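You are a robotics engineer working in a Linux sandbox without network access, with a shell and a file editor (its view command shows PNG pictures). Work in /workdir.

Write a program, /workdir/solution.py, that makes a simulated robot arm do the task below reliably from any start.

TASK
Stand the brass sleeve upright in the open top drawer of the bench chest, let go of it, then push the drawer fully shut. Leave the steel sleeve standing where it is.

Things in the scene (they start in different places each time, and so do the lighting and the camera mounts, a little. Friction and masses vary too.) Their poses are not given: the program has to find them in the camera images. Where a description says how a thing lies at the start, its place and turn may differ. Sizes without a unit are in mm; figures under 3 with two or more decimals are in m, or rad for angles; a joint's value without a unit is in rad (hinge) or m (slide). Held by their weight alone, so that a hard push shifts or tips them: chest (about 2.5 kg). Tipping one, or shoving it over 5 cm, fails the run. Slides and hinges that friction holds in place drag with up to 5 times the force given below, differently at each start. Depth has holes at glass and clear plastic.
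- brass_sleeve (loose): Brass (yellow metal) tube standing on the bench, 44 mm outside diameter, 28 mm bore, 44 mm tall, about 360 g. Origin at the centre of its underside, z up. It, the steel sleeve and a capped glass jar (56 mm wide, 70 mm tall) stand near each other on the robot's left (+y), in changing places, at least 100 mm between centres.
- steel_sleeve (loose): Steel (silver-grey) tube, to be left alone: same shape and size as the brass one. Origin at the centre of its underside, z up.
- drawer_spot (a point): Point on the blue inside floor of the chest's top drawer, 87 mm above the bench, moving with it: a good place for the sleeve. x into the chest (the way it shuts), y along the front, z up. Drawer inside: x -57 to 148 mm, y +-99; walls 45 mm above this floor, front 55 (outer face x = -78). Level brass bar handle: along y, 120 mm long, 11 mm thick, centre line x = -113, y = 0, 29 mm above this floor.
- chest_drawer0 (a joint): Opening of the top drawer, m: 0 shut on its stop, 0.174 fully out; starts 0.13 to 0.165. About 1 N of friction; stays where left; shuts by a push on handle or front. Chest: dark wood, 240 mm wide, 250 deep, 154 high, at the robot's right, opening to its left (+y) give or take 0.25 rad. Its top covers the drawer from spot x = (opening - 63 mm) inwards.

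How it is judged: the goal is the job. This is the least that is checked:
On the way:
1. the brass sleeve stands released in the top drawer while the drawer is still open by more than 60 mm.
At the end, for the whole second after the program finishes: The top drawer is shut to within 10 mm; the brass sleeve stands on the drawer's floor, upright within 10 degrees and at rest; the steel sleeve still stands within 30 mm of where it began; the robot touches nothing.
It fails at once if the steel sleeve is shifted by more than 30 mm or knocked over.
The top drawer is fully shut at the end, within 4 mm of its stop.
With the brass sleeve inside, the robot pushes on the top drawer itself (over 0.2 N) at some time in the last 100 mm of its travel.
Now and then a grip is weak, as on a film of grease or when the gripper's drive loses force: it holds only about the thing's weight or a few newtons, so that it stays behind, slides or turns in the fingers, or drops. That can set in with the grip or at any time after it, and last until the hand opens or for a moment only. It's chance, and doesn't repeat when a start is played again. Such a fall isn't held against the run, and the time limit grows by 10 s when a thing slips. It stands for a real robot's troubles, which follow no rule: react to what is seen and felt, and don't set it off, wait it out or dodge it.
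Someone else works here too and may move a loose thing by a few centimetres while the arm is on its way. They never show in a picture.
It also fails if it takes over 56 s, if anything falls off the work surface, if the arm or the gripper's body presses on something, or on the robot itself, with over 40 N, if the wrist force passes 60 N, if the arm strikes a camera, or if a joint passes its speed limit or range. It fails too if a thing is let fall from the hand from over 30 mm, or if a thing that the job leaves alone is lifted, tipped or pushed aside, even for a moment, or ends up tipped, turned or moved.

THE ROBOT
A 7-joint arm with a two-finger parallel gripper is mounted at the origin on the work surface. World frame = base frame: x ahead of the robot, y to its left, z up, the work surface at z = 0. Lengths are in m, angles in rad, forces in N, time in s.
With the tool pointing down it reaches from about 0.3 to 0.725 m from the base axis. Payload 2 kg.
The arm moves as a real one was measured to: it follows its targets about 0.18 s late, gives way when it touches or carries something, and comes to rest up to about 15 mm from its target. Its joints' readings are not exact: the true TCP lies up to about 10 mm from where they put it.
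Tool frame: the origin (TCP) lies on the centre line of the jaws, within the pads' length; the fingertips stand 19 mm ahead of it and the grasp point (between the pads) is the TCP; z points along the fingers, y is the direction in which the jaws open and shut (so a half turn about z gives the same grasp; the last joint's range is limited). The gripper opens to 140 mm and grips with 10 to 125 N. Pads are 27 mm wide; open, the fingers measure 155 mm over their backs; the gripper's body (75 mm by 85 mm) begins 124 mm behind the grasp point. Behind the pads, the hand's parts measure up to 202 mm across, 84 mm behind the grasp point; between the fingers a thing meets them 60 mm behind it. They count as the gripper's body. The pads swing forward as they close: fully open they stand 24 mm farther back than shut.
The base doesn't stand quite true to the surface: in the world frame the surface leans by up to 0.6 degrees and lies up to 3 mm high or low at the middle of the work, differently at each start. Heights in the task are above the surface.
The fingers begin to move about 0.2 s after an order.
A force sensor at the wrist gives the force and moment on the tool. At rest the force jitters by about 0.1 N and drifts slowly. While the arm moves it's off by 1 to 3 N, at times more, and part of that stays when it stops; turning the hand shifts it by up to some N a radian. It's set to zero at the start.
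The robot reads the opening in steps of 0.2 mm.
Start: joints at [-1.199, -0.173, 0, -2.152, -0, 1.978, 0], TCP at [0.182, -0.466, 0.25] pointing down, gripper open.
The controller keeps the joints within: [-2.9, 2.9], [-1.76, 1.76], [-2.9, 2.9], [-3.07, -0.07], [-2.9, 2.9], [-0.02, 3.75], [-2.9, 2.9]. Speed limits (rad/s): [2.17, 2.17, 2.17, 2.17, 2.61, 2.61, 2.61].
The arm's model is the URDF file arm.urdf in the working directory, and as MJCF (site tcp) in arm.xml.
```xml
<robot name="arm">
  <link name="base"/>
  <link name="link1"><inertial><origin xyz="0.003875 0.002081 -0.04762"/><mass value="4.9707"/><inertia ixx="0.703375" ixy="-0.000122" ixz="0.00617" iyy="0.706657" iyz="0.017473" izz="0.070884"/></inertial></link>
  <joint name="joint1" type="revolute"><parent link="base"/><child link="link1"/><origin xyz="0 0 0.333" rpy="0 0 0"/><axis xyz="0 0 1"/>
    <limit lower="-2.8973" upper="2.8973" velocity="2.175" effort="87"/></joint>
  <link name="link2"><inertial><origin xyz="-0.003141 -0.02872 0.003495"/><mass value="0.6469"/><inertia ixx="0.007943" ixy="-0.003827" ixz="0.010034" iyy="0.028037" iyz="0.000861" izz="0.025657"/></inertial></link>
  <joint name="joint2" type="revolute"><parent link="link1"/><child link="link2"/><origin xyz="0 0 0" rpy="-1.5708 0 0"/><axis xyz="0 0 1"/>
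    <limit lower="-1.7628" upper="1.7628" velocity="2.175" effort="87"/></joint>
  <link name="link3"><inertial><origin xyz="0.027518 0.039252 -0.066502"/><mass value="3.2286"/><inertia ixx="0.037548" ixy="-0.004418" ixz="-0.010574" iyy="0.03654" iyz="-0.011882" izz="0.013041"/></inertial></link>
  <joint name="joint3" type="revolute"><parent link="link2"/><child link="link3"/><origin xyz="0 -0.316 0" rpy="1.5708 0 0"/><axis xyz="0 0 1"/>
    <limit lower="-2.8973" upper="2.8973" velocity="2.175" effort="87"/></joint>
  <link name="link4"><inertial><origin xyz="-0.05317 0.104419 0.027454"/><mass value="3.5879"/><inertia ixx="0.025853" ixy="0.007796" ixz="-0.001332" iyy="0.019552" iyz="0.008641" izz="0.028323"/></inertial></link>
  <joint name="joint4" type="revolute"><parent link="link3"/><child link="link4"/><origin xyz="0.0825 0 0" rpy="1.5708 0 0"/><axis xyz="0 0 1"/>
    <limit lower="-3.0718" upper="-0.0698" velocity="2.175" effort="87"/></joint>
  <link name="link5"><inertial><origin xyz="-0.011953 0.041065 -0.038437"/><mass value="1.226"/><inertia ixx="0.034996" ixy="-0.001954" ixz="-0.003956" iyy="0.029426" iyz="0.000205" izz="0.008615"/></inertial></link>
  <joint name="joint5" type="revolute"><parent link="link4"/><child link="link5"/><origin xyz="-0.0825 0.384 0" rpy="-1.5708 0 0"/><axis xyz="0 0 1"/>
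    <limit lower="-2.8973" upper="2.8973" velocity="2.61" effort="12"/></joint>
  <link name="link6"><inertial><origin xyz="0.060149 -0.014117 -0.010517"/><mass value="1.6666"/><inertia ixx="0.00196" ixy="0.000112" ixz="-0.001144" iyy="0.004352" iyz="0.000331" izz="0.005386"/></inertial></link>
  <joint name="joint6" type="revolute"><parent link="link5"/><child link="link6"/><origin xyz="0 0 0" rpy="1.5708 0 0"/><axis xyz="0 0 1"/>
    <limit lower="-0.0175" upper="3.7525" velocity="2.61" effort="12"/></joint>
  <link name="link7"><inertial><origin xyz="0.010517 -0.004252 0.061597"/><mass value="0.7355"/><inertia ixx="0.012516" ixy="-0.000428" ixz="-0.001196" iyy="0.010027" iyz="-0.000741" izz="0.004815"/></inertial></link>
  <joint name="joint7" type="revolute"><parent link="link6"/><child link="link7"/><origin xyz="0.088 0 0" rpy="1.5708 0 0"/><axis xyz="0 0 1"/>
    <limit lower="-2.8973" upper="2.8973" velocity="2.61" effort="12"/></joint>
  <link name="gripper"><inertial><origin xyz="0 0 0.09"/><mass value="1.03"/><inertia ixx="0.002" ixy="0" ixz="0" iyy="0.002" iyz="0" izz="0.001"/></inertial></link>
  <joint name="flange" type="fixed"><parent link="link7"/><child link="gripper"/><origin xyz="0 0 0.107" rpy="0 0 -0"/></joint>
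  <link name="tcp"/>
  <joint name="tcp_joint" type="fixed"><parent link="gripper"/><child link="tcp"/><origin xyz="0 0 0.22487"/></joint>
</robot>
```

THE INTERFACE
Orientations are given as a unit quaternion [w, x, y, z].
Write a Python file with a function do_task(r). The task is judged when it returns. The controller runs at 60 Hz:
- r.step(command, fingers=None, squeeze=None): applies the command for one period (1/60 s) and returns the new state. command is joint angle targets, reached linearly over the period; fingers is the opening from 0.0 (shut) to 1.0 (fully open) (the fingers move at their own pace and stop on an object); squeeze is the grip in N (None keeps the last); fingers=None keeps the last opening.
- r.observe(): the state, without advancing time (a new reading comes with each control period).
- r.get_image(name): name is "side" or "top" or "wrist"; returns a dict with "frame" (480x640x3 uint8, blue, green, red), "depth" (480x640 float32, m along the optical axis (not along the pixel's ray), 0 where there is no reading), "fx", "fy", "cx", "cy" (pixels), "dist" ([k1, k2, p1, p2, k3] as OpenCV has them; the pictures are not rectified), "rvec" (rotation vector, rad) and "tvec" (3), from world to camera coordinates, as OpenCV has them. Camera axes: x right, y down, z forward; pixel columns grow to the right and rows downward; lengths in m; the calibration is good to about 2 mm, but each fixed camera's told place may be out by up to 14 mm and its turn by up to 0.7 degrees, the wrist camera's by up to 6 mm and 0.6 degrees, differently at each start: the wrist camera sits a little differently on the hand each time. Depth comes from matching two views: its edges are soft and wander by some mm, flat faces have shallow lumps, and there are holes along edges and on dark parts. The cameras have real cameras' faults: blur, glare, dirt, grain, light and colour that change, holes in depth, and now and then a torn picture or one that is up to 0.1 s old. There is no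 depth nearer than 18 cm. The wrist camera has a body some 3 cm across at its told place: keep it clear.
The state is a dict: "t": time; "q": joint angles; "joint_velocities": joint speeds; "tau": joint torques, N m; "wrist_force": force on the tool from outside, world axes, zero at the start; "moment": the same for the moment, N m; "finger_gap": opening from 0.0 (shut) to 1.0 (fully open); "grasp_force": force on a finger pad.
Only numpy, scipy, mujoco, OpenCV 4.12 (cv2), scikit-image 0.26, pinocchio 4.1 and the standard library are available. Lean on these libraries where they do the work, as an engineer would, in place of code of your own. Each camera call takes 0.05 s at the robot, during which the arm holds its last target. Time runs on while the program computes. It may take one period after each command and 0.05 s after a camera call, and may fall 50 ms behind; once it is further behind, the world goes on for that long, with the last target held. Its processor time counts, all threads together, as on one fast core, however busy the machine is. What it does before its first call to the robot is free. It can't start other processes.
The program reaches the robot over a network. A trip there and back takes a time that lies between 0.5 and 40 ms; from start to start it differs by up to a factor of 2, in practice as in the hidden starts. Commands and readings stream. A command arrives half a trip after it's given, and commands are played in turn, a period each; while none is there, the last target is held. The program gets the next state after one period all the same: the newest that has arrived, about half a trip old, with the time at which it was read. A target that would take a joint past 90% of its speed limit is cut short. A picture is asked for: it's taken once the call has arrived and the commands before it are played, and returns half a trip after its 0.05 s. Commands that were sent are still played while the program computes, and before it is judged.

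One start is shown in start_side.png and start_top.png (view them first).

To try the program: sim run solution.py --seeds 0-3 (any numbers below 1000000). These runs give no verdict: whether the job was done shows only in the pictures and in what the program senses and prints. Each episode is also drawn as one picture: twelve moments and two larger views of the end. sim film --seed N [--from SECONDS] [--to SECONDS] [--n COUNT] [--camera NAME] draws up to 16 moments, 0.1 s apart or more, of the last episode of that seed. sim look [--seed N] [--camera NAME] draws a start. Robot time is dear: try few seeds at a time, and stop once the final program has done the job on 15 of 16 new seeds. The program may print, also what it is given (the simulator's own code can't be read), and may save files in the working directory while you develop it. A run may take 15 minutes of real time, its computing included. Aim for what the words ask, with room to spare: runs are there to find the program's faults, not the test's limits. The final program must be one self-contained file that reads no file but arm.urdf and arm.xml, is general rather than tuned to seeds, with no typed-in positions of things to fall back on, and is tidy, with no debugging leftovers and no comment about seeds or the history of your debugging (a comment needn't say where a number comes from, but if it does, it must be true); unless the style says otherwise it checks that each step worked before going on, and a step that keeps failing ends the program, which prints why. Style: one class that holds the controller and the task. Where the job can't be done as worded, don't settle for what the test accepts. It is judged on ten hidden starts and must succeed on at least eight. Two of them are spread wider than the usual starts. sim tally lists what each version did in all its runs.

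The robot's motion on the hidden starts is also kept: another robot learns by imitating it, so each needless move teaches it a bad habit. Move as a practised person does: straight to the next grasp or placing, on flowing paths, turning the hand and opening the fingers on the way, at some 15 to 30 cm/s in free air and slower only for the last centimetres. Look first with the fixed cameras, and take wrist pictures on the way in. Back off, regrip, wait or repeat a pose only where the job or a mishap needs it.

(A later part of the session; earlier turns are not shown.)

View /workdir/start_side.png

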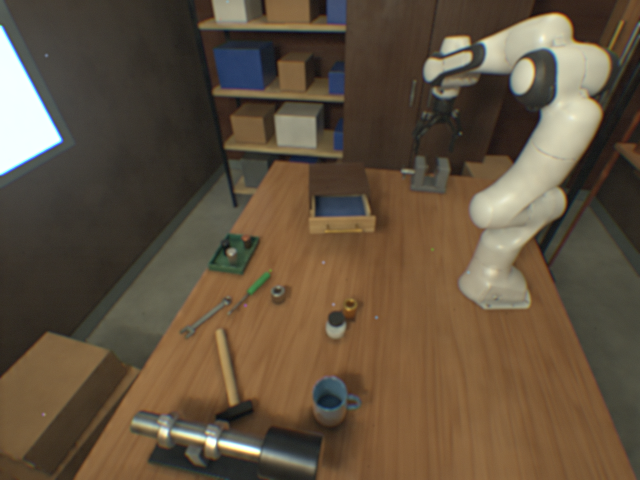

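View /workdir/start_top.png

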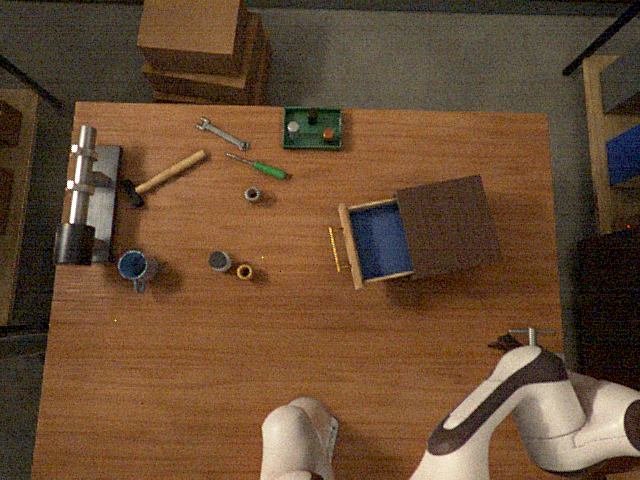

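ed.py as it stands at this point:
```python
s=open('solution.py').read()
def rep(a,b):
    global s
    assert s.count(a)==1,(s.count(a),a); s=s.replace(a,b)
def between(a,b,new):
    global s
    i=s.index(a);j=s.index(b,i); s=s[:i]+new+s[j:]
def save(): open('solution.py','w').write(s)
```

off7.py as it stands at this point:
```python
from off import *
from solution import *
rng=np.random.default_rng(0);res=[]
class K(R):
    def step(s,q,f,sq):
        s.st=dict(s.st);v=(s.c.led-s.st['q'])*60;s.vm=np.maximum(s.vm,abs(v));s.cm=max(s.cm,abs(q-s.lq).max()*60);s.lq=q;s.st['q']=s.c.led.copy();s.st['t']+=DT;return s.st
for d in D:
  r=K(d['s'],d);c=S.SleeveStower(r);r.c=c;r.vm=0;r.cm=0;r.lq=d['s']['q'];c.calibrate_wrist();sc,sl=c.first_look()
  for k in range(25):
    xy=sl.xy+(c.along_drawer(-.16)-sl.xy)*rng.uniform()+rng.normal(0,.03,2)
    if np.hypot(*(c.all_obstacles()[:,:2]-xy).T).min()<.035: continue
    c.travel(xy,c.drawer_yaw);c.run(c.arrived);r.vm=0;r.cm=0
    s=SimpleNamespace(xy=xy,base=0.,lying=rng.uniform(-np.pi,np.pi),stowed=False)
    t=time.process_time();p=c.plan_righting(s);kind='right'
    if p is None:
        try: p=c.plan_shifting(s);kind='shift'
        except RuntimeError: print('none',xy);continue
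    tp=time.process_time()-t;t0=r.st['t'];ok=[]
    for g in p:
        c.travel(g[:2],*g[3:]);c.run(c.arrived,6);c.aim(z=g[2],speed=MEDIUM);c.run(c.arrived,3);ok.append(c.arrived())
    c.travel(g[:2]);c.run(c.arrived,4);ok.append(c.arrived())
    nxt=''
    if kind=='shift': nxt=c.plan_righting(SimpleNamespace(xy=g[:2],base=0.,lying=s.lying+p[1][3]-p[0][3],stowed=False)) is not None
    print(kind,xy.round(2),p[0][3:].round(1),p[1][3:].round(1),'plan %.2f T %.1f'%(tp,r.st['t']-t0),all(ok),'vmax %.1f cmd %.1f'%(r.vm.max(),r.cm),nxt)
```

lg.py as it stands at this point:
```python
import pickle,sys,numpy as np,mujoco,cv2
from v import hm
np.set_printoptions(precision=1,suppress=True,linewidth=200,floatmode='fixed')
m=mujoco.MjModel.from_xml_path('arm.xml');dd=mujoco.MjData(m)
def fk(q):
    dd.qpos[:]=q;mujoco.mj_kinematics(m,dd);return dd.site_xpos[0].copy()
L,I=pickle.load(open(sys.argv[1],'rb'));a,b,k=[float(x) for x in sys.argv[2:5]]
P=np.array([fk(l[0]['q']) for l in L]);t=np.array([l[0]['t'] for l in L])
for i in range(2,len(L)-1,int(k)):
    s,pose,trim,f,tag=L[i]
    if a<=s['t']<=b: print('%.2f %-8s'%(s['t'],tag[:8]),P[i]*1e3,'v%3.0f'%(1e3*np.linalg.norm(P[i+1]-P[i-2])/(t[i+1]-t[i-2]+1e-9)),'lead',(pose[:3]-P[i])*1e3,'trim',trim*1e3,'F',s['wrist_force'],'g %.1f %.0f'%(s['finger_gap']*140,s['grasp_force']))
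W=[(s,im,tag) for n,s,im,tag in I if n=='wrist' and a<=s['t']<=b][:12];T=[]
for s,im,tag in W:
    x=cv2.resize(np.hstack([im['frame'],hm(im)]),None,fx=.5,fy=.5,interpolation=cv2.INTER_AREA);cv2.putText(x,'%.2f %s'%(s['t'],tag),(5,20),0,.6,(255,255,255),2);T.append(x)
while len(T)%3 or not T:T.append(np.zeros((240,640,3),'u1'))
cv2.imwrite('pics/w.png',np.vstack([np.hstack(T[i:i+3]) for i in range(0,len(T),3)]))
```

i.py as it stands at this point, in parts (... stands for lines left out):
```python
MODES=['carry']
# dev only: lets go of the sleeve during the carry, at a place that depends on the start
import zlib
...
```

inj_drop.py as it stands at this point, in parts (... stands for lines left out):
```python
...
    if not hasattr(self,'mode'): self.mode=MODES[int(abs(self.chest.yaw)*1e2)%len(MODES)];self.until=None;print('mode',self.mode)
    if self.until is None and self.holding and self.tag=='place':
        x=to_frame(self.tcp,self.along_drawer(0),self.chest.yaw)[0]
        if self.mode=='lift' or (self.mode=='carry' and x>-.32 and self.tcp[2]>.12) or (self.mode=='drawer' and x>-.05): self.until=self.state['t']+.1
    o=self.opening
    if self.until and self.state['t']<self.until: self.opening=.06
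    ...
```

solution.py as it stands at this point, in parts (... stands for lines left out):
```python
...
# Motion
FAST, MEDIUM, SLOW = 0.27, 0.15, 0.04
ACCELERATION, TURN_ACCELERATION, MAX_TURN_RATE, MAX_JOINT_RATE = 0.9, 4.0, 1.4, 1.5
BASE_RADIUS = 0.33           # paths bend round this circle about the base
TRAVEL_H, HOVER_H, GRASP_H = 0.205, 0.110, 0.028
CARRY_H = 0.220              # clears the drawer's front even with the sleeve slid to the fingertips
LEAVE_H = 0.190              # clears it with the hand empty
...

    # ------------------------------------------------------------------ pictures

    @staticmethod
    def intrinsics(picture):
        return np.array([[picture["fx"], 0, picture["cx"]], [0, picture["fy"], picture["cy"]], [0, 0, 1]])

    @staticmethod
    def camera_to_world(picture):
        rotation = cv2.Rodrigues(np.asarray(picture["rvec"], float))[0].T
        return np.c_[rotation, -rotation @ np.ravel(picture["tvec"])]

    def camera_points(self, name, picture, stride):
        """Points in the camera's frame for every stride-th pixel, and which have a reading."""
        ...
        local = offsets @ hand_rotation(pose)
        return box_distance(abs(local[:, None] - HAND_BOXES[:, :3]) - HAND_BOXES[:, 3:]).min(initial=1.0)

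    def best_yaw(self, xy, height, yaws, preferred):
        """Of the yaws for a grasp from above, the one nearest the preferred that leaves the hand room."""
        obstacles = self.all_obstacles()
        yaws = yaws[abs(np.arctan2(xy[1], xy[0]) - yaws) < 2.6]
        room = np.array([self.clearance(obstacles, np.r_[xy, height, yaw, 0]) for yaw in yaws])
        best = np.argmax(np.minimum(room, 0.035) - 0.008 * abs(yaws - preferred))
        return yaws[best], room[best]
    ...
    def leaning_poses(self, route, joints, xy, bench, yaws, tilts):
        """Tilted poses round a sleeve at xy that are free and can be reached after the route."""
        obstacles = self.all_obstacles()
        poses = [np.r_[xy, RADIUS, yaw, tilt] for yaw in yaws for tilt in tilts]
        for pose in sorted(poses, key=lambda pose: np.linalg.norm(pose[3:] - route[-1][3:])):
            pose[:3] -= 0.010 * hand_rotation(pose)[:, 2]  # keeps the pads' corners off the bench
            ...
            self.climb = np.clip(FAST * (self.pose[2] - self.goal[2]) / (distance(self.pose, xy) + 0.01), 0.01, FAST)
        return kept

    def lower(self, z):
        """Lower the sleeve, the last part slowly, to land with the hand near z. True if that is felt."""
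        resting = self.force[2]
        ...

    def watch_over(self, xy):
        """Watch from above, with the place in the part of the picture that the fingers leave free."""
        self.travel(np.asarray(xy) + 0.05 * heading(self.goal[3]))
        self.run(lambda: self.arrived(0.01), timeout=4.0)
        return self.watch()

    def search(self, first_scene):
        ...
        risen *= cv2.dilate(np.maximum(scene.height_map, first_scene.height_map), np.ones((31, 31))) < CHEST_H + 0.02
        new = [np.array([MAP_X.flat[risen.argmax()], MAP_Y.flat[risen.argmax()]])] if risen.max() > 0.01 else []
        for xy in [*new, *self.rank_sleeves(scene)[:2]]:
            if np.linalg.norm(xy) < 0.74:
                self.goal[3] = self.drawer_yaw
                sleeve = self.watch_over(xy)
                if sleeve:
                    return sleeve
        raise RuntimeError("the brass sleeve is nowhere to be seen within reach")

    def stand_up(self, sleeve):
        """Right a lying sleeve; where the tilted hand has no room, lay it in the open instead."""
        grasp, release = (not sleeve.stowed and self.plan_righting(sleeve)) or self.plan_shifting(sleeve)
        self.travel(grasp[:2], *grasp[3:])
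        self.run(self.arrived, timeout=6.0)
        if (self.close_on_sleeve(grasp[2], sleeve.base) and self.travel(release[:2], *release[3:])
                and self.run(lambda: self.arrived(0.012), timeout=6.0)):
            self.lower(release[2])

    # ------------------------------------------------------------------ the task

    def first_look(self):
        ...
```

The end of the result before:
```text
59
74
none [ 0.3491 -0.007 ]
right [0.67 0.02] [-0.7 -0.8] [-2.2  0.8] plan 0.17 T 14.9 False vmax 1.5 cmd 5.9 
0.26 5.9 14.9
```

```bash
cd /workdir; python3 - <<'E'
from ed import *
rep("poses = [np.r_[xy, RADIUS, yaw, tilt] for yaw in yaws for tilt in tilts]","poses = [np.r_[xy, RADIUS, yaw, tilt] for yaw in self.usable_yaws(xy, yaws) for tilt in tilts]")
rep("        yaws = yaws[abs(np.arctan2(xy[1], xy[0]) - yaws) < 2.6]\n","        yaws = self.usable_yaws(xy, yaws)\n")
rep("""    def best_yaw(""",'''    @staticmethod
    def usable_yaws(xy, yaws):
        """Those that keep the last joint well inside its range."""
        return yaws[abs(np.arctan2(xy[1], xy[0]) - yaws) < 2.35]

    def best_yaw(''')
between("        self.travel(grasp[:2], *grasp[3:])","    # ------------------------------------------------------------------ the task",'''        if self.hover(grasp) and self.close_on_sleeve(grasp[2], sleeve.base) and self.hover(release):
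            self.lower(release[2])

''')
rep("""    def lower(self, z):""",'''    def hover(self, pose):
        """Go to a stop above a pose. False if a held sleeve is lost on the way."""
        if not (self.travel(pose[:2], *pose[3:]) and self.run(lambda: self.arrived(0.01), timeout=6.0)):
            return False
        if not self.arrived(0.02):
            raise RuntimeError("the hand cannot get to where it has to be")
        return True

    def lower(self, z):''')
rep("""        self.travel(np.asarray(xy) + 0.05 * heading(self.goal[3]))
        self.run(lambda: self.arrived(0.01), timeout=4.0)
        return self.watch()""","""        place = xy + 0.05 * heading(self.drawer_yaw)
        place *= np.clip(np.linalg.norm(place), BASE_RADIUS, REACH) / np.linalg.norm(place)
        self.hover(np.r_[place, 0, self.drawer_yaw, 0])
        return self.watch()""")
rep("""            if np.linalg.norm(xy) < 0.74:
                self.goal[3] = self.drawer_yaw
                sleeve = self.watch_over(xy)
                if sleeve:
                    return sleeve
""","""            sleeve = self.watch_over(xy)
            if sleeve:
                return sleeve
""")
rep("BASE_RADIUS = 0.33           # paths bend round this circle about the base","BASE_RADIUS = 0.33           # paths bend round this circle about the base\nREACH = 0.72")
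save()
E
python3 off7.py > o7.txt; grep -c right o7.txt; grep -E "False|none" o7.txt
sed -i "s/self.until=self.state\['t'\]+.1/self.until=self.state['t']+.25/" inj_drop.py
(echo "MODES=['carry']"; cat inj_drop.py) > i.py; python3 mk.py i.py; sim run dev.py --seeds 10-12 | grep -vE "measure_grip|lid False"
```

```text
59
none [ 0.3491 -0.007 ]
right [0.67 0.02] [-0.7 -0.8] [-2.2  0.8] plan 0.09 T 14.9 False vmax 1.5 cmd 5.9 
seed 10: ran (19.71 s, 0.09 s of it while the program computed)
  peaks (forces smoothed over 0.04 s; joint_speed as a share of its limit): {'wrist_N': 7.93, 'joint_speed': 0.33}
  printed:
    mode carry
      3.74 find [0.449 0.311 0.18 ] (array([0.4666, 0.3295]), np.float64(0.0059), None, np.float64(0.18), False)
      3.99 find [0.456 0.33  0.148] (array([0.4666, 0.3298]), np.float64(0.0057), None, np.float64(0.18), False)
      4.24 find [0.465 0.331 0.126] (array([0.4655, 0.3296]), np.float64(0.0055), None, np.float64(0.18), False)
    7.3 s: the sleeve slipped from the fingers
      7.97 find [ 0.557 -0.063  0.22 ] (array([ 0.6261, -0.013 ]), np.float64(0.005), None, np.float64(0.19), False)
      8.18 find [ 0.558 -0.062  0.214] (array([ 0.6267, -0.0132]), np.float64(0.0049), None, np.float64(0.19), False)
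      8.82 find [ 0.608 -0.027  0.21 ] (array([ 0.6273, -0.0119]), np.float64(0.0044), None, np.float64(0.19), False)
      9.07 find [ 0.623 -0.016  0.208] (array([ 0.628 , -0.0125]), np.float64(0.0039), None, np.float64(0.19), False)
      9.32 find [ 0.627 -0.013  0.187] (array([ 0.6273, -0.0121]), np.float64(0.004), None, np.float64(0.19), False)
      9.57 find [ 0.628 -0.012  0.161] (array([ 0.627 , -0.0121]), np.float64(0.0039), None, np.float64(0.19), False)
      9.82 find [ 0.628 -0.011  0.135] (array([ 0.6266, -0.0115]), np.float64(0.0039), None, np.float64(0.19), False)
      12.64 measure_lid True [ 0.5741 -0.2485] yaw -1.740 open 0.1464 base 0.0039 grip 0.0300
      12.89 measure_lid True [ 0.5736 -0.2495] yaw -1.743 open 0.1464 base 0.0039 grip 0.0302
      14.81 find [ 0.59  -0.158  0.18 ] (array([ 0.5888, -0.1692]), np.float64(0.0904), None, np.float64(0.19), True)
      18.34 measure_lid True [ 0.5726 -0.2496] yaw -1.741 open 0.1464 base 0.0036 grip 0.0302
      18.34 measure_opening True [ 0.5726 -0.2496] yaw -1.741 open -0.0007 base 0.0036 grip 0.0302
    Done: the sleeve is in and the drawer's gap measures -0.7 mm.
    data/run_4190396289.pkl t=18.3
seed 11: ran (9.87 s, 0.09 s of it while the program computed)
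  peaks (forces smoothed over 0.04 s; joint_speed as a share of its limit): {'wrist_N': 7.93, 'joint_speed': 0.35}
  printed:
    mode carry
      2.93 find [0.55  0.016 0.182] (array([0.5905, 0.0316]), np.float64(-0.0007), None, np.float64(0.19), False)
      3.18 find [0.565 0.034 0.15 ] (array([0.591 , 0.0325]), np.float64(-0.0004), None, np.float64(0.19), False)
      3.44 find [0.585 0.034 0.125] (array([0.5912, 0.0318]), np.float64(-0.0005), None, np.float64(0.19), False)
    6.2 s: the sleeve slipped from the fingers
      6.90 measure_lid True [ 0.5249 -0.4119] yaw -1.803 open 0.1363 base 0.0017 grip 0.0296
      6.90 find [ 0.534 -0.256  0.214] None
      7.12 measure_lid True [ 0.525  -0.4118] yaw -1.803 open 0.1363 base 0.0018 grip 0.0296
      7.12 find [ 0.536 -0.257  0.207] None
      8.06 find [ 0.563 -0.133  0.207] (array([ 0.6355, -0.2378]), np.float64(0.0016), None, np.float64(0.2), False)
      8.27 find [ 0.564 -0.125  0.207] (array([ 0.6358, -0.2373]), np.float64(0.0014), None, np.float64(0.2), False)
    Stopped: the sleeve stands where the hand has no room.
    data/run_4179021463.pkl t=8.6
seed 12: ran (45.56 s, 0.2 s of it while the program computed)
  peaks (forces smoothed over 0.04 s; joint_speed as a share of its limit): {'wrist_N': 10.19, 'joint_speed': 0.54}
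  printed:
    mode carry
      3.72 find [0.418 0.317 0.177] (array([0.4325, 0.3326]), np.float64(0.0074), None, np.float64(0.24), False)
      3.97 find [0.424 0.337 0.145] (array([0.4325, 0.3327]), np.float64(0.0071), None, np.float64(0.23), False)
      4.22 find [0.432 0.336 0.124] (array([0.4316, 0.3329]), np.float64(0.007), None, np.float64(0.24), False)
    7.3 s: the sleeve slipped from the fingers
      8.00 find [ 0.483 -0.076  0.221] None
      8.21 find [ 0.486 -0.076  0.214] None
      9.22 find [0.484 0.055 0.211] None
      9.43 find [0.483 0.061 0.211] None
      15.00 find [0.633 0.142 0.211] (array([0.6448, 0.0895]), np.float64(0.0101), np.float64(-2.6324883674158506), np.float64(0.27), False)
      15.21 find [0.641 0.147 0.211] (array([0.6456, 0.0897]), np.float64(0.0099), np.float64(-2.653334268894474), np.float64(0.3), False)
      23.28 find [0.396 0.271 0.118] (array([0.3996, 0.2693]), np.float64(0.006), np.float64(2.1273423609011517), np.float64(0.22), False)
      23.48 find [0.395 0.27  0.124] (array([0.4   , 0.2694]), np.float64(0.0061), np.float64(2.134349549183414), np.float64(0.24), False)
      33.73 find [0.319 0.27  0.21 ] (array([0.3069, 0.2952]), np.float64(0.0055), None, np.float64(0.27), False)
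      33.93 find [0.318 0.27  0.211] (array([0.3069, 0.295 ]), np.float64(0.0052), None, np.float64(0.28), False)
      34.21 find [0.318 0.273 0.21 ] (array([0.3069, 0.2961]), np.float64(0.0053), None, np.float64(0.28), False)
      34.46 find [0.31  0.289 0.184] (array([0.3065, 0.2958]), np.float64(0.0054), None, np.float64(0.28), False)
      34.72 find [0.309 0.294 0.157] (array([0.3061, 0.2957]), np.float64(0.0055), None, np.float64(0.29), False)
      34.98 find [0.307 0.296 0.128] (array([0.306 , 0.2964]), np.float64(0.0055), None, np.float64(0.26), False)
      38.62 measure_lid True [ 0.4928 -0.245 ] yaw -1.733 open 0.1429 base 0.0110 grip 0.0299
      38.88 measure_lid True [ 0.4923 -0.2458] yaw -1.735 open 0.1429 base 0.0109 grip 0.0299
      40.72 find [ 0.508 -0.16   0.186] (array([ 0.5073, -0.171 ]), np.float64(0.0972), None, np.float64(0.22), True)
      44.14 measure_lid True [ 0.4918 -0.246 ] yaw -1.731 open 0.1429 base 0.0109 grip 0.0299
      44.14 measure_opening True [ 0.4918 -0.246 ] yaw -1.731 open -0.0007 base 0.0109 grip 0.0299
    Done: the sleeve is in and the drawer's gap measures -0.7 mm.
    data/run_4225614952.pkl t=44.1
seed 10 drawn, picture: /workdir/pics/film_23_10.png
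seed 11 drawn, picture: /workdir/pics/film_23_11.png
seed 12 drawn, picture: /workdir/pics/film_23_12.png
3 run
```

View /workdir/pics/film_23_11.png

View /workdir/pics/film_23_12.png

```bash
cd /workdir; python3 lg.py data/run_4225614952.pkl 6.8 7.6 3;  python3 lg.py data/run_4225614952.pkl 7.6 35 20
```

View /workdir/pics/w.png

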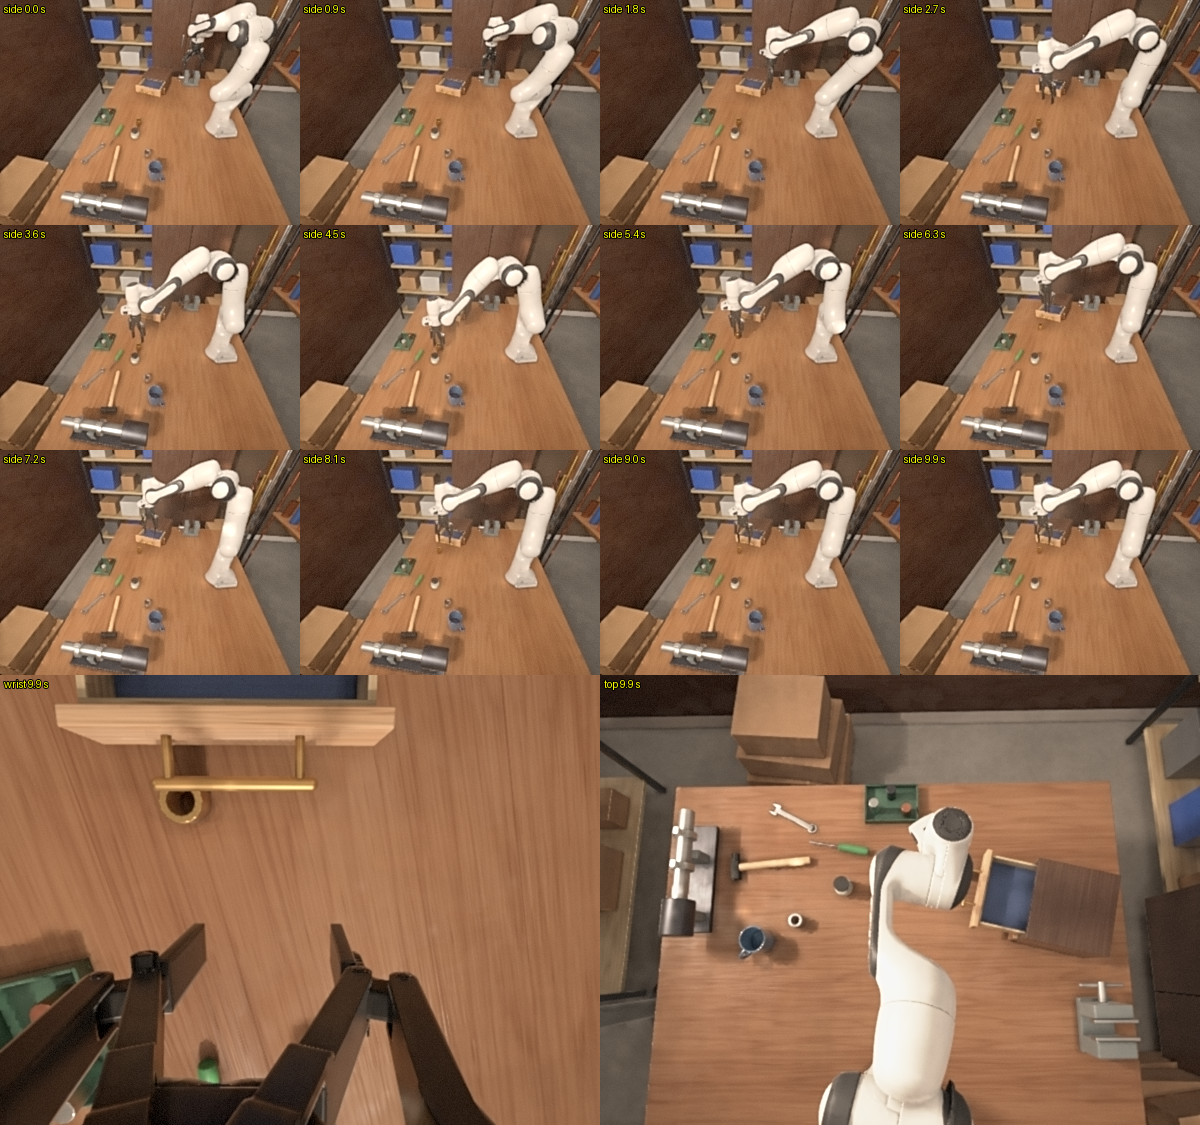

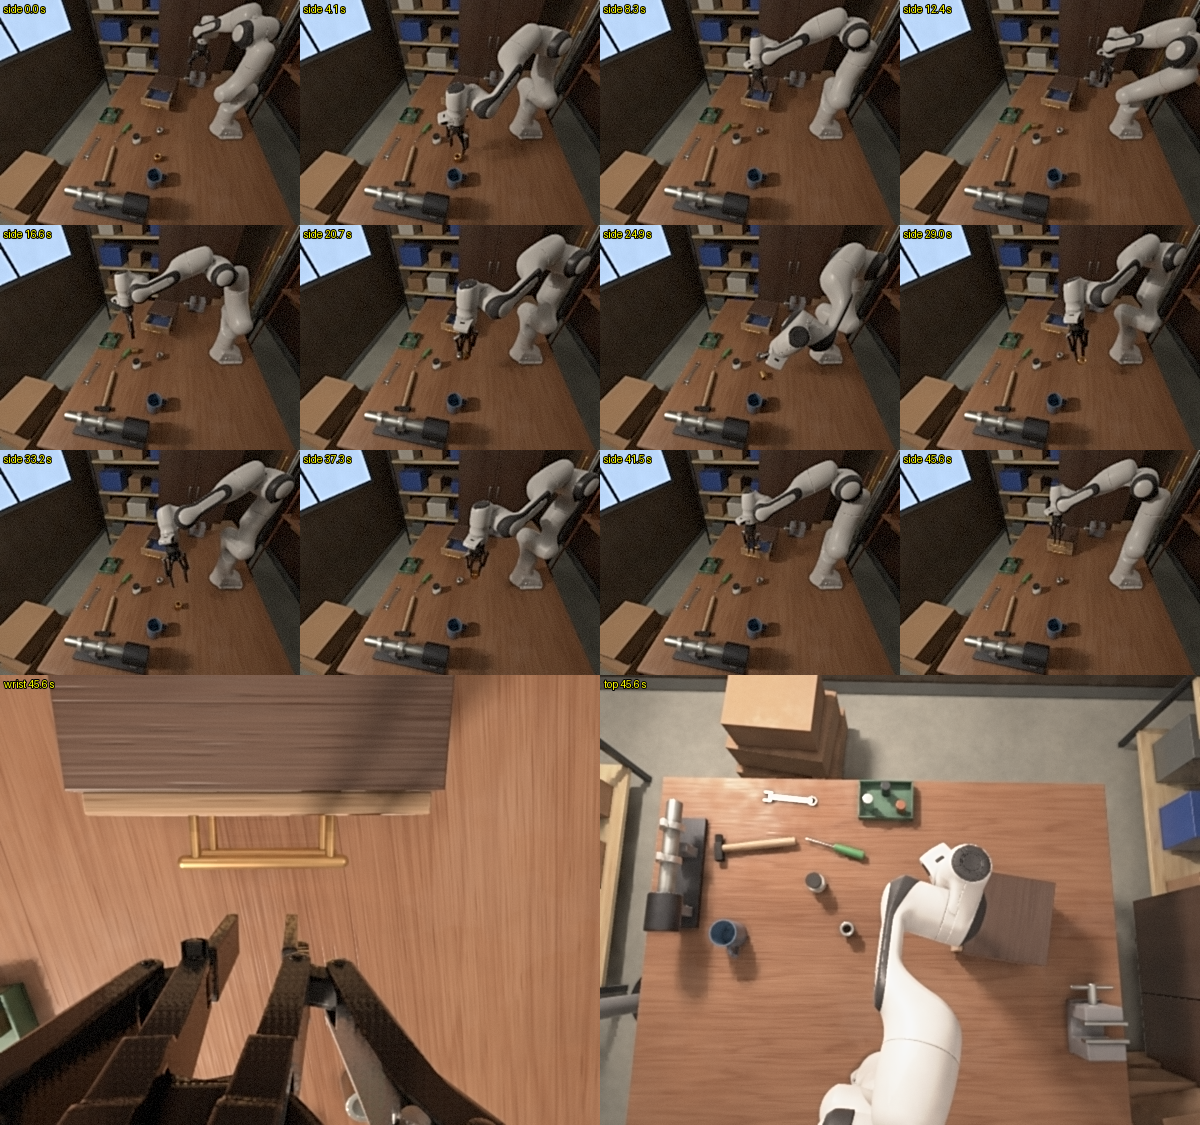

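```text
6.80 place    [454.9 157.3 226.4] v269 lead [  6.8 -47.9   0.6] trim [-4.4 -1.0  1.1] F [ 1.8  2.2 -3.1] g 40.9 59
6.85 place    [456.9 143.9 226.5] v269 lead [  6.7 -48.0   0.5] trim [-4.4 -1.0  1.2] F [ 2.1  1.7 -3.2] g 40.9 59
6.90 place    [458.7 130.6 226.5] v269 lead [  6.6 -48.0   0.6] trim [-4.3 -1.0  1.2] F [ 1.4  2.7 -3.4] g 40.9 59
6.95 place    [460.6 117.3 226.5] v269 lead [  6.5 -48.1   0.6] trim [-4.3 -1.0  1.3] F [ 3.0  2.4 -4.6] g 40.9 59
7.00 place    [462.6 103.9 226.5] v269 lead [  6.4 -48.1   0.5] trim [-4.3 -1.0  1.4] F [ 1.6  1.5 -0.8] g 48.8 0
7.05 place    [465.3  90.8 227.8] v270 lead [  5.4 -48.4  -0.8] trim [-4.4 -1.0  1.4] F [ 3.2  0.8 -2.6] g 59.1 0
7.10 place    [468.1  77.7 229.5] v269 lead [  4.5 -48.7  -2.5] trim [-4.5 -1.1  1.2] F [2.4 1.3 0.6] g 59.9 0
7.15 place    [470.4  64.5 231.0] v270 lead [  3.9 -48.8  -3.9] trim [-4.8 -1.1  0.9] F [-0.5 -0.7  0.6] g 59.9 0
7.20 place    [472.3  51.2 231.7] v270 lead [  3.9 -48.9  -4.6] trim [-5.2 -1.2  0.3] F [-0.6 -0.5  2.7] g 59.9 0
7.25 place    [473.8  37.8 231.8] v270 lead [  4.2 -48.9  -4.7] trim [-5.5 -1.2 -0.3] F [ 0.5 -1.2  1.1] g 52.2 0
7.30 place    [474.9  24.4 231.8] v267 lead [  4.8 -48.9  -4.8] trim [-5.7 -1.3 -0.9] F [ 1.1 -1.7  0.9] g 39.8 0
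7.35 let_go   [475.9  11.2 231.8] v266 lead [  5.6 -48.7  -4.8] trim [-5.9 -1.3 -1.4] F [ 3.0 -0.6  1.0] g 27.2 0
7.40 let_go   [476.9  -2.1 231.8] v267 lead [  6.1 -46.6  -4.7] trim [-6.0 -1.3 -2.0] F [ 2.6 -0.6  1.7] g 14.8 0
7.45 let_go   [477.6 -15.3 231.0] v262 lead [  6.6 -42.3  -4.0] trim [-6.0 -1.3 -2.6] F [ 2.9 -1.5  2.2] g 2.4 0
7.50 let_go   [477.7 -27.9 229.4] v246 lead [  7.4 -36.5  -2.4] trim [-5.8 -1.3 -3.0] F [ 2.9 -0.7  1.0] g 0.0 0
7.55 let_go   [477.8 -39.1 227.5] v218 lead [  7.9 -29.7  -0.4] trim [-5.4 -1.3 -3.3] F [ 4.0 -1.4 -0.5] g 1.0 0
7.60 let_go   [478.1 -48.7 225.7] v183 lead [  7.9 -22.5   1.4] trim [-4.9 -1.2 -3.2] F [ 2.5 -1.8  2.3] g 11.9 0
7.88 let_go   [481.7 -73.5 223.2] v 36 lead [ 4.6  0.0 -2.8] trim [-0.9 -1.4 -0.7] F [ 2.4 -0.3  0.3] g 79.3 0
8.34 let_go   [487.0 -76.0 213.3] v  6 lead [-0.7  5.0 -1.2] trim [ 0.7  0.6 -0.3] F [ 1.5 -0.1 -0.3] g 80.0 0
8.68 let_go   [487.0 -46.2 211.2] v207 lead [-1.7 42.4  0.9] trim [-0.1  1.3 -0.7] F [ 0.1 -1.3 -1.0] g 80.0 0
9.01 let_go   [485.8  31.0 210.9] v178 lead [-1.5 25.4  1.2] trim [-1.2  1.4  0.2] F [ 1.1 -0.5 -0.5] g 80.0 0
9.40 let_go   [482.9  61.0 210.8] v 16 lead [1.3 3.8 1.2] trim [-1.0  2.4  1.3] F [ 1.4 -0.0  0.0] g 80.0 0
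9.79 let_go   [477.9  58.0 212.5] v104 lead [-21.1 -25.9  -0.5] trim [-0.2  3.1  1.9] F [ 4.0  2.8 -0.6] g 80.0 0
10.12 let_go   [432.9   1.4 214.9] v259 lead [-33.8 -38.4  -2.8] trim [-0.7  3.4  0.3] F [ 2.9  0.1 -1.0] g 80.0 0
10.46 let_go   [374.7 -66.3 212.9] v270 lead [-33.3 -39.7  -0.9] trim [-1.1  3.7 -1.4] F [1.4 0.9 0.3] g 80.0 0
10.79 let_go   [ 316.9 -135.4  211.4] v270 lead [-33.2 -39.7   0.7] trim [-1.2  3.6 -1.4] F [ 0.8 -2.4 -0.5] g 80.0 0
11.12 let_go   [ 259.5 -204.2  211.3] v269 lead [-35.5 -38.1   0.8] trim [-1.4  3.6 -0.7] F [ 2.2 -2.3  1.2] g 80.0 0
11.46 let_go   [ 193.8 -266.1  211.8] v271 lead [-40.3 -26.0   0.3] trim [-1.3  3.3 -0.4] F [-0.7 -1.6 -0.3] g 80.0 0
11.79 let_go   [ 136.6 -299.5  211.4] v 78 lead [-15.0  -7.3   0.7] trim [-1.2  2.7 -0.0] F [-0.2 -0.7 -0.7] g 80.0 0
12.35 let_go   [ 130.9 -301.9  213.4] v111 lead [29.2 13.3 -1.3] trim [-0.8  2.3 -0.3] F [-0.0 -1.4 -1.1] g 80.0 0
12.68 let_go   [ 194.3 -265.5  213.3] v265 lead [37.6 30.6 -1.2] trim [-0.2  1.6 -1.7] F [ 1.1  0.4 -0.7] g 80.0 0
13.02 let_go   [ 261.6 -207.2  210.0] v267 lead [36.1 33.8  2.0] trim [ 0.0  1.4 -1.6] F [ 2.4 -0.4 -0.2] g 80.0 0
13.35 let_go   [ 327.5 -146.9  211.0] v269 lead [36.0 35.0  1.0] trim [-0.2  1.7  0.0] F [ 3.6  0.4 -0.8] g 80.0 0
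13.68 let_go   [393.7 -84.5 212.3] v282 lead [35.5 34.1 -0.2] trim [-0.7  2.4  0.3] F [-0.3 -1.2 -0.1] g 80.0 0
14.02 let_go   [459.9 -18.0 212.6] v270 lead [35.0 29.0 -0.6] trim [-0.0  1.8 -0.0] F [ 3.4  0.1 -0.1] g 80.0 0
14.35 let_go   [527.5  43.5 212.5] v275 lead [33.2 29.0 -0.4] trim [ 1.2  0.5 -0.6] F [ 1.5 -1.8  0.0] g 80.0 0
14.68 let_go   [593.4 106.0 212.5] v256 lead [27.3 22.6 -0.5] trim [ 2.4 -0.7 -0.8] F [ 1.2  1.9 -1.1] g 80.0 0
15.07 let_go   [637.4 145.2 210.7] v 67 lead [2.7 1.6 1.4] trim [ 3.3 -1.6 -0.7] F [ 1.6 -0.2 -0.5] g 80.0 0
15.47 stand_up [643.2 144.2 211.8] v 54 lead [ -0.8 -16.2   0.3] trim [ 2.4 -1.8 -0.0] F [ 1.4  2.4 -0.3] g 80.0 0
15.80 stand_up [647.2 101.7 211.4] v104 lead [ -1.8 -10.0   0.6] trim [-0.2 -2.0  0.4] F [ 1.5 -0.6 -1.4] g 80.0 0
16.13 stand_up [646.4  87.6 212.4] v  7 lead [-0.8  2.1 -0.3] trim [-1.4 -1.4  0.5] F [ 1.2 -1.0 -0.1] g 80.0 0
16.47 close_on [646.3  87.4 211.8] v 19 lead [ -0.7   2.3 -11.0] trim [-2.1  0.6  0.2] F [ 1.5 -0.5  0.8] g 80.0 0
16.80 close_on [644.4  87.3 176.5] v147 lead [  1.2   2.4 -25.7] trim [-1.8  2.7  0.1] F [ 0.2 -1.0  0.1] g 80.0 0
17.13 close_on [644.9  90.1 126.6] v150 lead [  0.7  -0.3 -25.8] trim [-1.0  3.6  0.0] F [ 0.6 -0.9 -0.5] g 80.0 0
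17.47 close_on [645.2  90.7  76.7] v150 lead [  0.4  -1.0 -24.7] trim [-0.5  2.9 -0.1] F [-0.2 -0.8  0.5] g 80.0 0
17.80 close_on [646.0  90.3  42.5] v 38 lead [-0.4 -0.5 -4.5] trim [-0.3  2.5 -0.2] F [ 0.4 -0.8 -0.3] g 80.0 0
18.13 close_on [646.9  90.9  41.1] v 14 lead [-1.3 -1.2 -2.5] trim [-0.4  2.4 -0.4] F [ 1.1 -1.1 -2.1] g 40.7 61
18.47 close_on [647.1  90.4  56.9] v158 lead [-1.5 -0.7 41.7] trim [-1.6  1.5 -1.4] F [ 1.1 -0.0 -6.4] g 40.7 61
18.80 close_on [647.0  90.4 140.2] v273 lead [-1.4 -0.7 46.1] trim [-2.9  1.0 -1.4] F [ 2.1  0.8 -3.7] g 40.7 61
19.13 close_on [644.2  90.2 208.1] v117 lead [-5.9  4.8 16.6] trim [-3.2  0.6 -1.2] F [ 1.3 -0.8 -2.7] g 40.7 61
19.47 close_on [610.8 116.8 225.9] v241 lead [-36.2  24.5   1.2] trim [-2.4 -0.1  1.1] F [ 2.0 -1.0 -4.2] g 40.7 61
19.80 close_on [540.0 169.6 229.3] v268 lead [-38.2  24.7  -2.3] trim [-3.6 -1.8 -0.1] F [ 1.7 -2.8 -5.1] g 40.7 61
20.13 close_on [466.2 219.0 226.7] v269 lead [-35.7  27.1   0.4] trim [-4.0 -2.2 -1.0] F [ 0.5 -0.3 -2.5] g 40.7 61
20.47 close_on [409.0 258.4 225.5] v125 lead [-10.8  11.2   1.5] trim [-3.3 -1.1 -0.1] F [ 0.4  0.9 -3.1] g 40.7 61
20.80 lower    [395.5 270.0 224.6] v 31 lead [  0.7   1.0 -13.8] trim [-2.5  0.7  1.1] F [ 2.0  0.4 -3.1] g 40.7 61
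21.13 lower    [394.1 271.7 186.2] v150 lead [  2.1  -0.7 -25.4] trim [-1.2  0.7  1.1] F [-0.1  1.7 -3.4] g 40.7 61
21.47 lower    [394.9 272.3 135.9] v150 lead [  1.3  -1.3 -25.1] trim [ 0.2 -0.2  1.0] F [ 3.3  0.7 -3.5] g 40.7 61
21.80 lower    [395.4 271.9  86.0] v150 lead [  0.8  -0.8 -25.2] trim [ 1.1 -1.1  0.9] F [ 1.1 -0.2 -3.0] g 40.7 61
22.13 lower    [395.6 271.5  42.8] v 72 lead [ 0.6 -0.5 -8.5] trim [ 1.2 -1.2  0.9] F [ 1.6  1.0 -4.9] g 40.7 61
22.47 let_go   [396.8 272.4  37.1] v  2 lead [-0.6 -1.4 -3.1] trim [ 1.2 -1.2  0.9] F [ 0.6  0.2 -1.2] g 41.7 47
22.80 let_go   [397.7 272.2  43.7] v 92 lead [-1.5 -1.1 30.5] trim [ 0.5 -2.1 -0.1] F [ 1.7  0.7 -1.2] g 80.0 0
23.13 let_go   [397.6 271.6 102.4] v149 lead [-1.5 -0.6 20.1] trim [-1.0 -2.9 -0.0] F [0.6 1.4 1.1] g 80.0 0
23.59 stand_up [394.6 269.7 124.1] v  4 lead [1.6 1.4 4.4] trim [-0.7 -2.4  1.2] F [ 1.5  0.9 -0.5] g 80.0 0
23.93 stand_up [397.2 271.6 151.8] v193 lead [-1.0 -0.5 33.4] trim [-0.1 -1.8  2.2] F [ 1.9  2.5 -0.5] g 80.0 0
24.26 stand_up [396.2 271.9 203.1] v 80 lead [-0.0  2.8  8.2] trim [-1.2 -2.5  2.3] F [ 1.8 -0.7  0.9] g 80.0 0
24.59 stand_up [392.0 273.9 210.5] v 15 lead [4.3 1.5 1.6] trim [ 0.3 -2.1  3.0] F [ 2.1 -0.7  1.9] g 80.0 0
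24.93 stand_up [393.6 274.2 207.7] v 25 lead [2.6 1.1 4.3] trim [ 4.2 -1.1  6.0] F [ 1.6  2.5 -1.0] g 80.0 0
25.26 close_on [396.9 275.7 213.8] v  5 lead [ -0.6  -0.4 -13.0] trim [ 4.4 -0.6  7.0] F [1.2 1.1 0.7] g 80.0 0
25.59 close_on [396.9 275.7 180.9] v148 lead [ -0.7  -0.3 -30.1] trim [ 3.9 -1.0  6.6] F [2.9 0.6 2.0] g 80.0 0
25.93 close_on [396.5 275.5 130.7] v150 lead [ -0.3  -0.1 -29.9] trim [ 3.4 -1.2  6.3] F [1.1 2.3 0.5] g 80.0 0
26.26 close_on [396.2 275.5  80.9] v149 lead [  0.0  -0.2 -29.5] trim [ 3.3 -1.2  6.1] F [2.0 1.9 1.0] g 80.0 0
26.59 close_on [396.2 275.2  44.0] v 47 lead [ 0.0  0.1 -8.6] trim [ 3.5 -1.3  5.6] F [1.2 0.3 0.7] g 80.0 0
26.93 close_on [399.5 275.9  41.2] v  9 lead [-3.3 -0.6 -6.1] trim [ 3.5 -1.3  5.6] F [-3.2 -4.1  4.1] g 51.5 2
27.26 close_on [400.1 278.1  46.7] v 72 lead [-3.9 -2.7 26.7] trim [ 0.6 -2.5  2.7] F [ 2.1  0.5 -5.9] g 39.4 59
27.59 close_on [400.0 278.1 117.0] v269 lead [-3.8 -2.8 46.4] trim [-2.6 -5.4  2.8] F [-1.8  1.6 -4.1] g 36.9 61
27.93 close_on [396.8 273.3 197.3] v173 lead [-2.1  2.0 22.5] trim [-5.1 -5.2  2.8] F [-0.1 -1.0 -2.1] g 36.9 61
28.26 close_on [370.8 272.9 226.8] v174 lead [-29.7  -0.7   0.2] trim [-4.4 -3.8  3.7] F [ 2.5  1.7 -2.7] g 36.9 61
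28.59 close_on [326.0 267.0 232.1] v 74 lead [-6.1  3.9 -5.0] trim [-4.6 -2.1  0.1] F [ 1.9  1.7 -3.8] g 36.9 61
28.93 close_on [317.3 266.3 222.5] v 23 lead [2.2 4.6 4.5] trim [-4.1  2.2 -0.2] F [ 0.9  1.2 -3.2] g 36.9 61
29.26 close_on [317.0 268.7 219.2] v  6 lead [2.5 2.3 7.9] trim [-2.0  5.0  4.6] F [ 3.2  0.5 -4.5] g 36.9 62
29.59 lower    [320.5 270.3 224.9] v 24 lead [-1.0  0.7 -4.9] trim [-0.9  6.0  8.9] F [ 1.9  1.1 -3.7] g 36.9 62
29.93 lower    [320.4 271.2 200.6] v140 lead [ -0.9  -0.3 -29.8] trim [-2.2  6.4  9.0] F [ 2.0 -0.2 -3.4] g 36.9 62
30.26 lower    [319.6 271.3 150.4] v151 lead [ -0.0  -0.3 -29.6] trim [-2.5  5.9  8.8] F [ 1.7  1.0 -6.3] g 36.9 62
30.59 lower    [319.7 270.8 100.8] v148 lead [ -0.2   0.1 -30.0] trim [-2.4  5.9  8.6] F [ 0.7  0.0 -5.1] g 36.9 62
30.93 lower    [318.3 270.1  51.9] v119 lead [  1.2   0.9 -16.8] trim [-2.5  6.0  8.5] F [ 1.0  0.0 -5.9] g 36.9 62
31.26 lower    [316.9 269.7  32.8] v 38 lead [  2.6   1.3 -11.0] trim [-2.5  6.0  8.5] F [ 2.3  1.8 -3.8] g 36.9 62
31.59 let_go   [316.7 270.8  25.2] v  2 lead [ 2.8  0.2 -8.8] trim [-2.5  6.0  8.5] F [ 1.2 -0.6  3.2] g 36.9 62
31.93 let_go   [316.9 273.4  27.4] v 27 lead [ 2.6 -2.5  8.5] trim [-1.3  5.3  6.0] F [ 1.3 -0.6 -0.7] g 80.0 0
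32.26 let_go   [324.3 277.8  81.2] v260 lead [-4.8 -6.8 39.8] trim [-1.9  1.2  5.7] F [2.4 0.8 1.4] g 80.0 0
32.59 let_go   [320.5 274.6 167.5] v227 lead [-1.0 -3.6 27.4] trim [-4.9 -3.5  5.6] F [1.4 2.0 1.5] g 80.0 0
32.92 let_go   [316.9 269.5 210.7] v 53 lead [2.6 1.5 1.1] trim [-4.1 -4.0  5.5] F [ 1.0  0.1 -0.8] g 80.0 0
33.26 let_go   [316.3 269.8 216.6] v 13 lead [ 3.2  1.2 -4.6] trim [-1.6 -2.5  2.5] F [1.6 1.0 1.5] g 80.0 0
33.59 let_go   [317.8 271.2 211.5] v 19 lead [ 1.7 -0.2  0.5] trim [ 0.7 -2.4  0.6] F [ 0.6  2.3 -1.1] g 80.0 0
34.04 pick     [318.3 270.1 211.7] v  5 lead [ 0.5  2.2 -1.1] trim [ 1.7 -2.0  1.5] F [1.5 0.6 0.1] g 80.0 0
34.44 pick     [310.4 288.8 186.2] v117 lead [ -2.9   6.2 -20.4] trim [ 2.1 -1.6  1.4] F [1.0 1.4 0.2] g 80.0 0
34.89 pick     [307.2 295.4 136.9] v110 lead [ -1.0   0.3 -21.1] trim [ 1.1 -1.0  1.3] F [1.0 0.5 0.8] g 80.0 0
```

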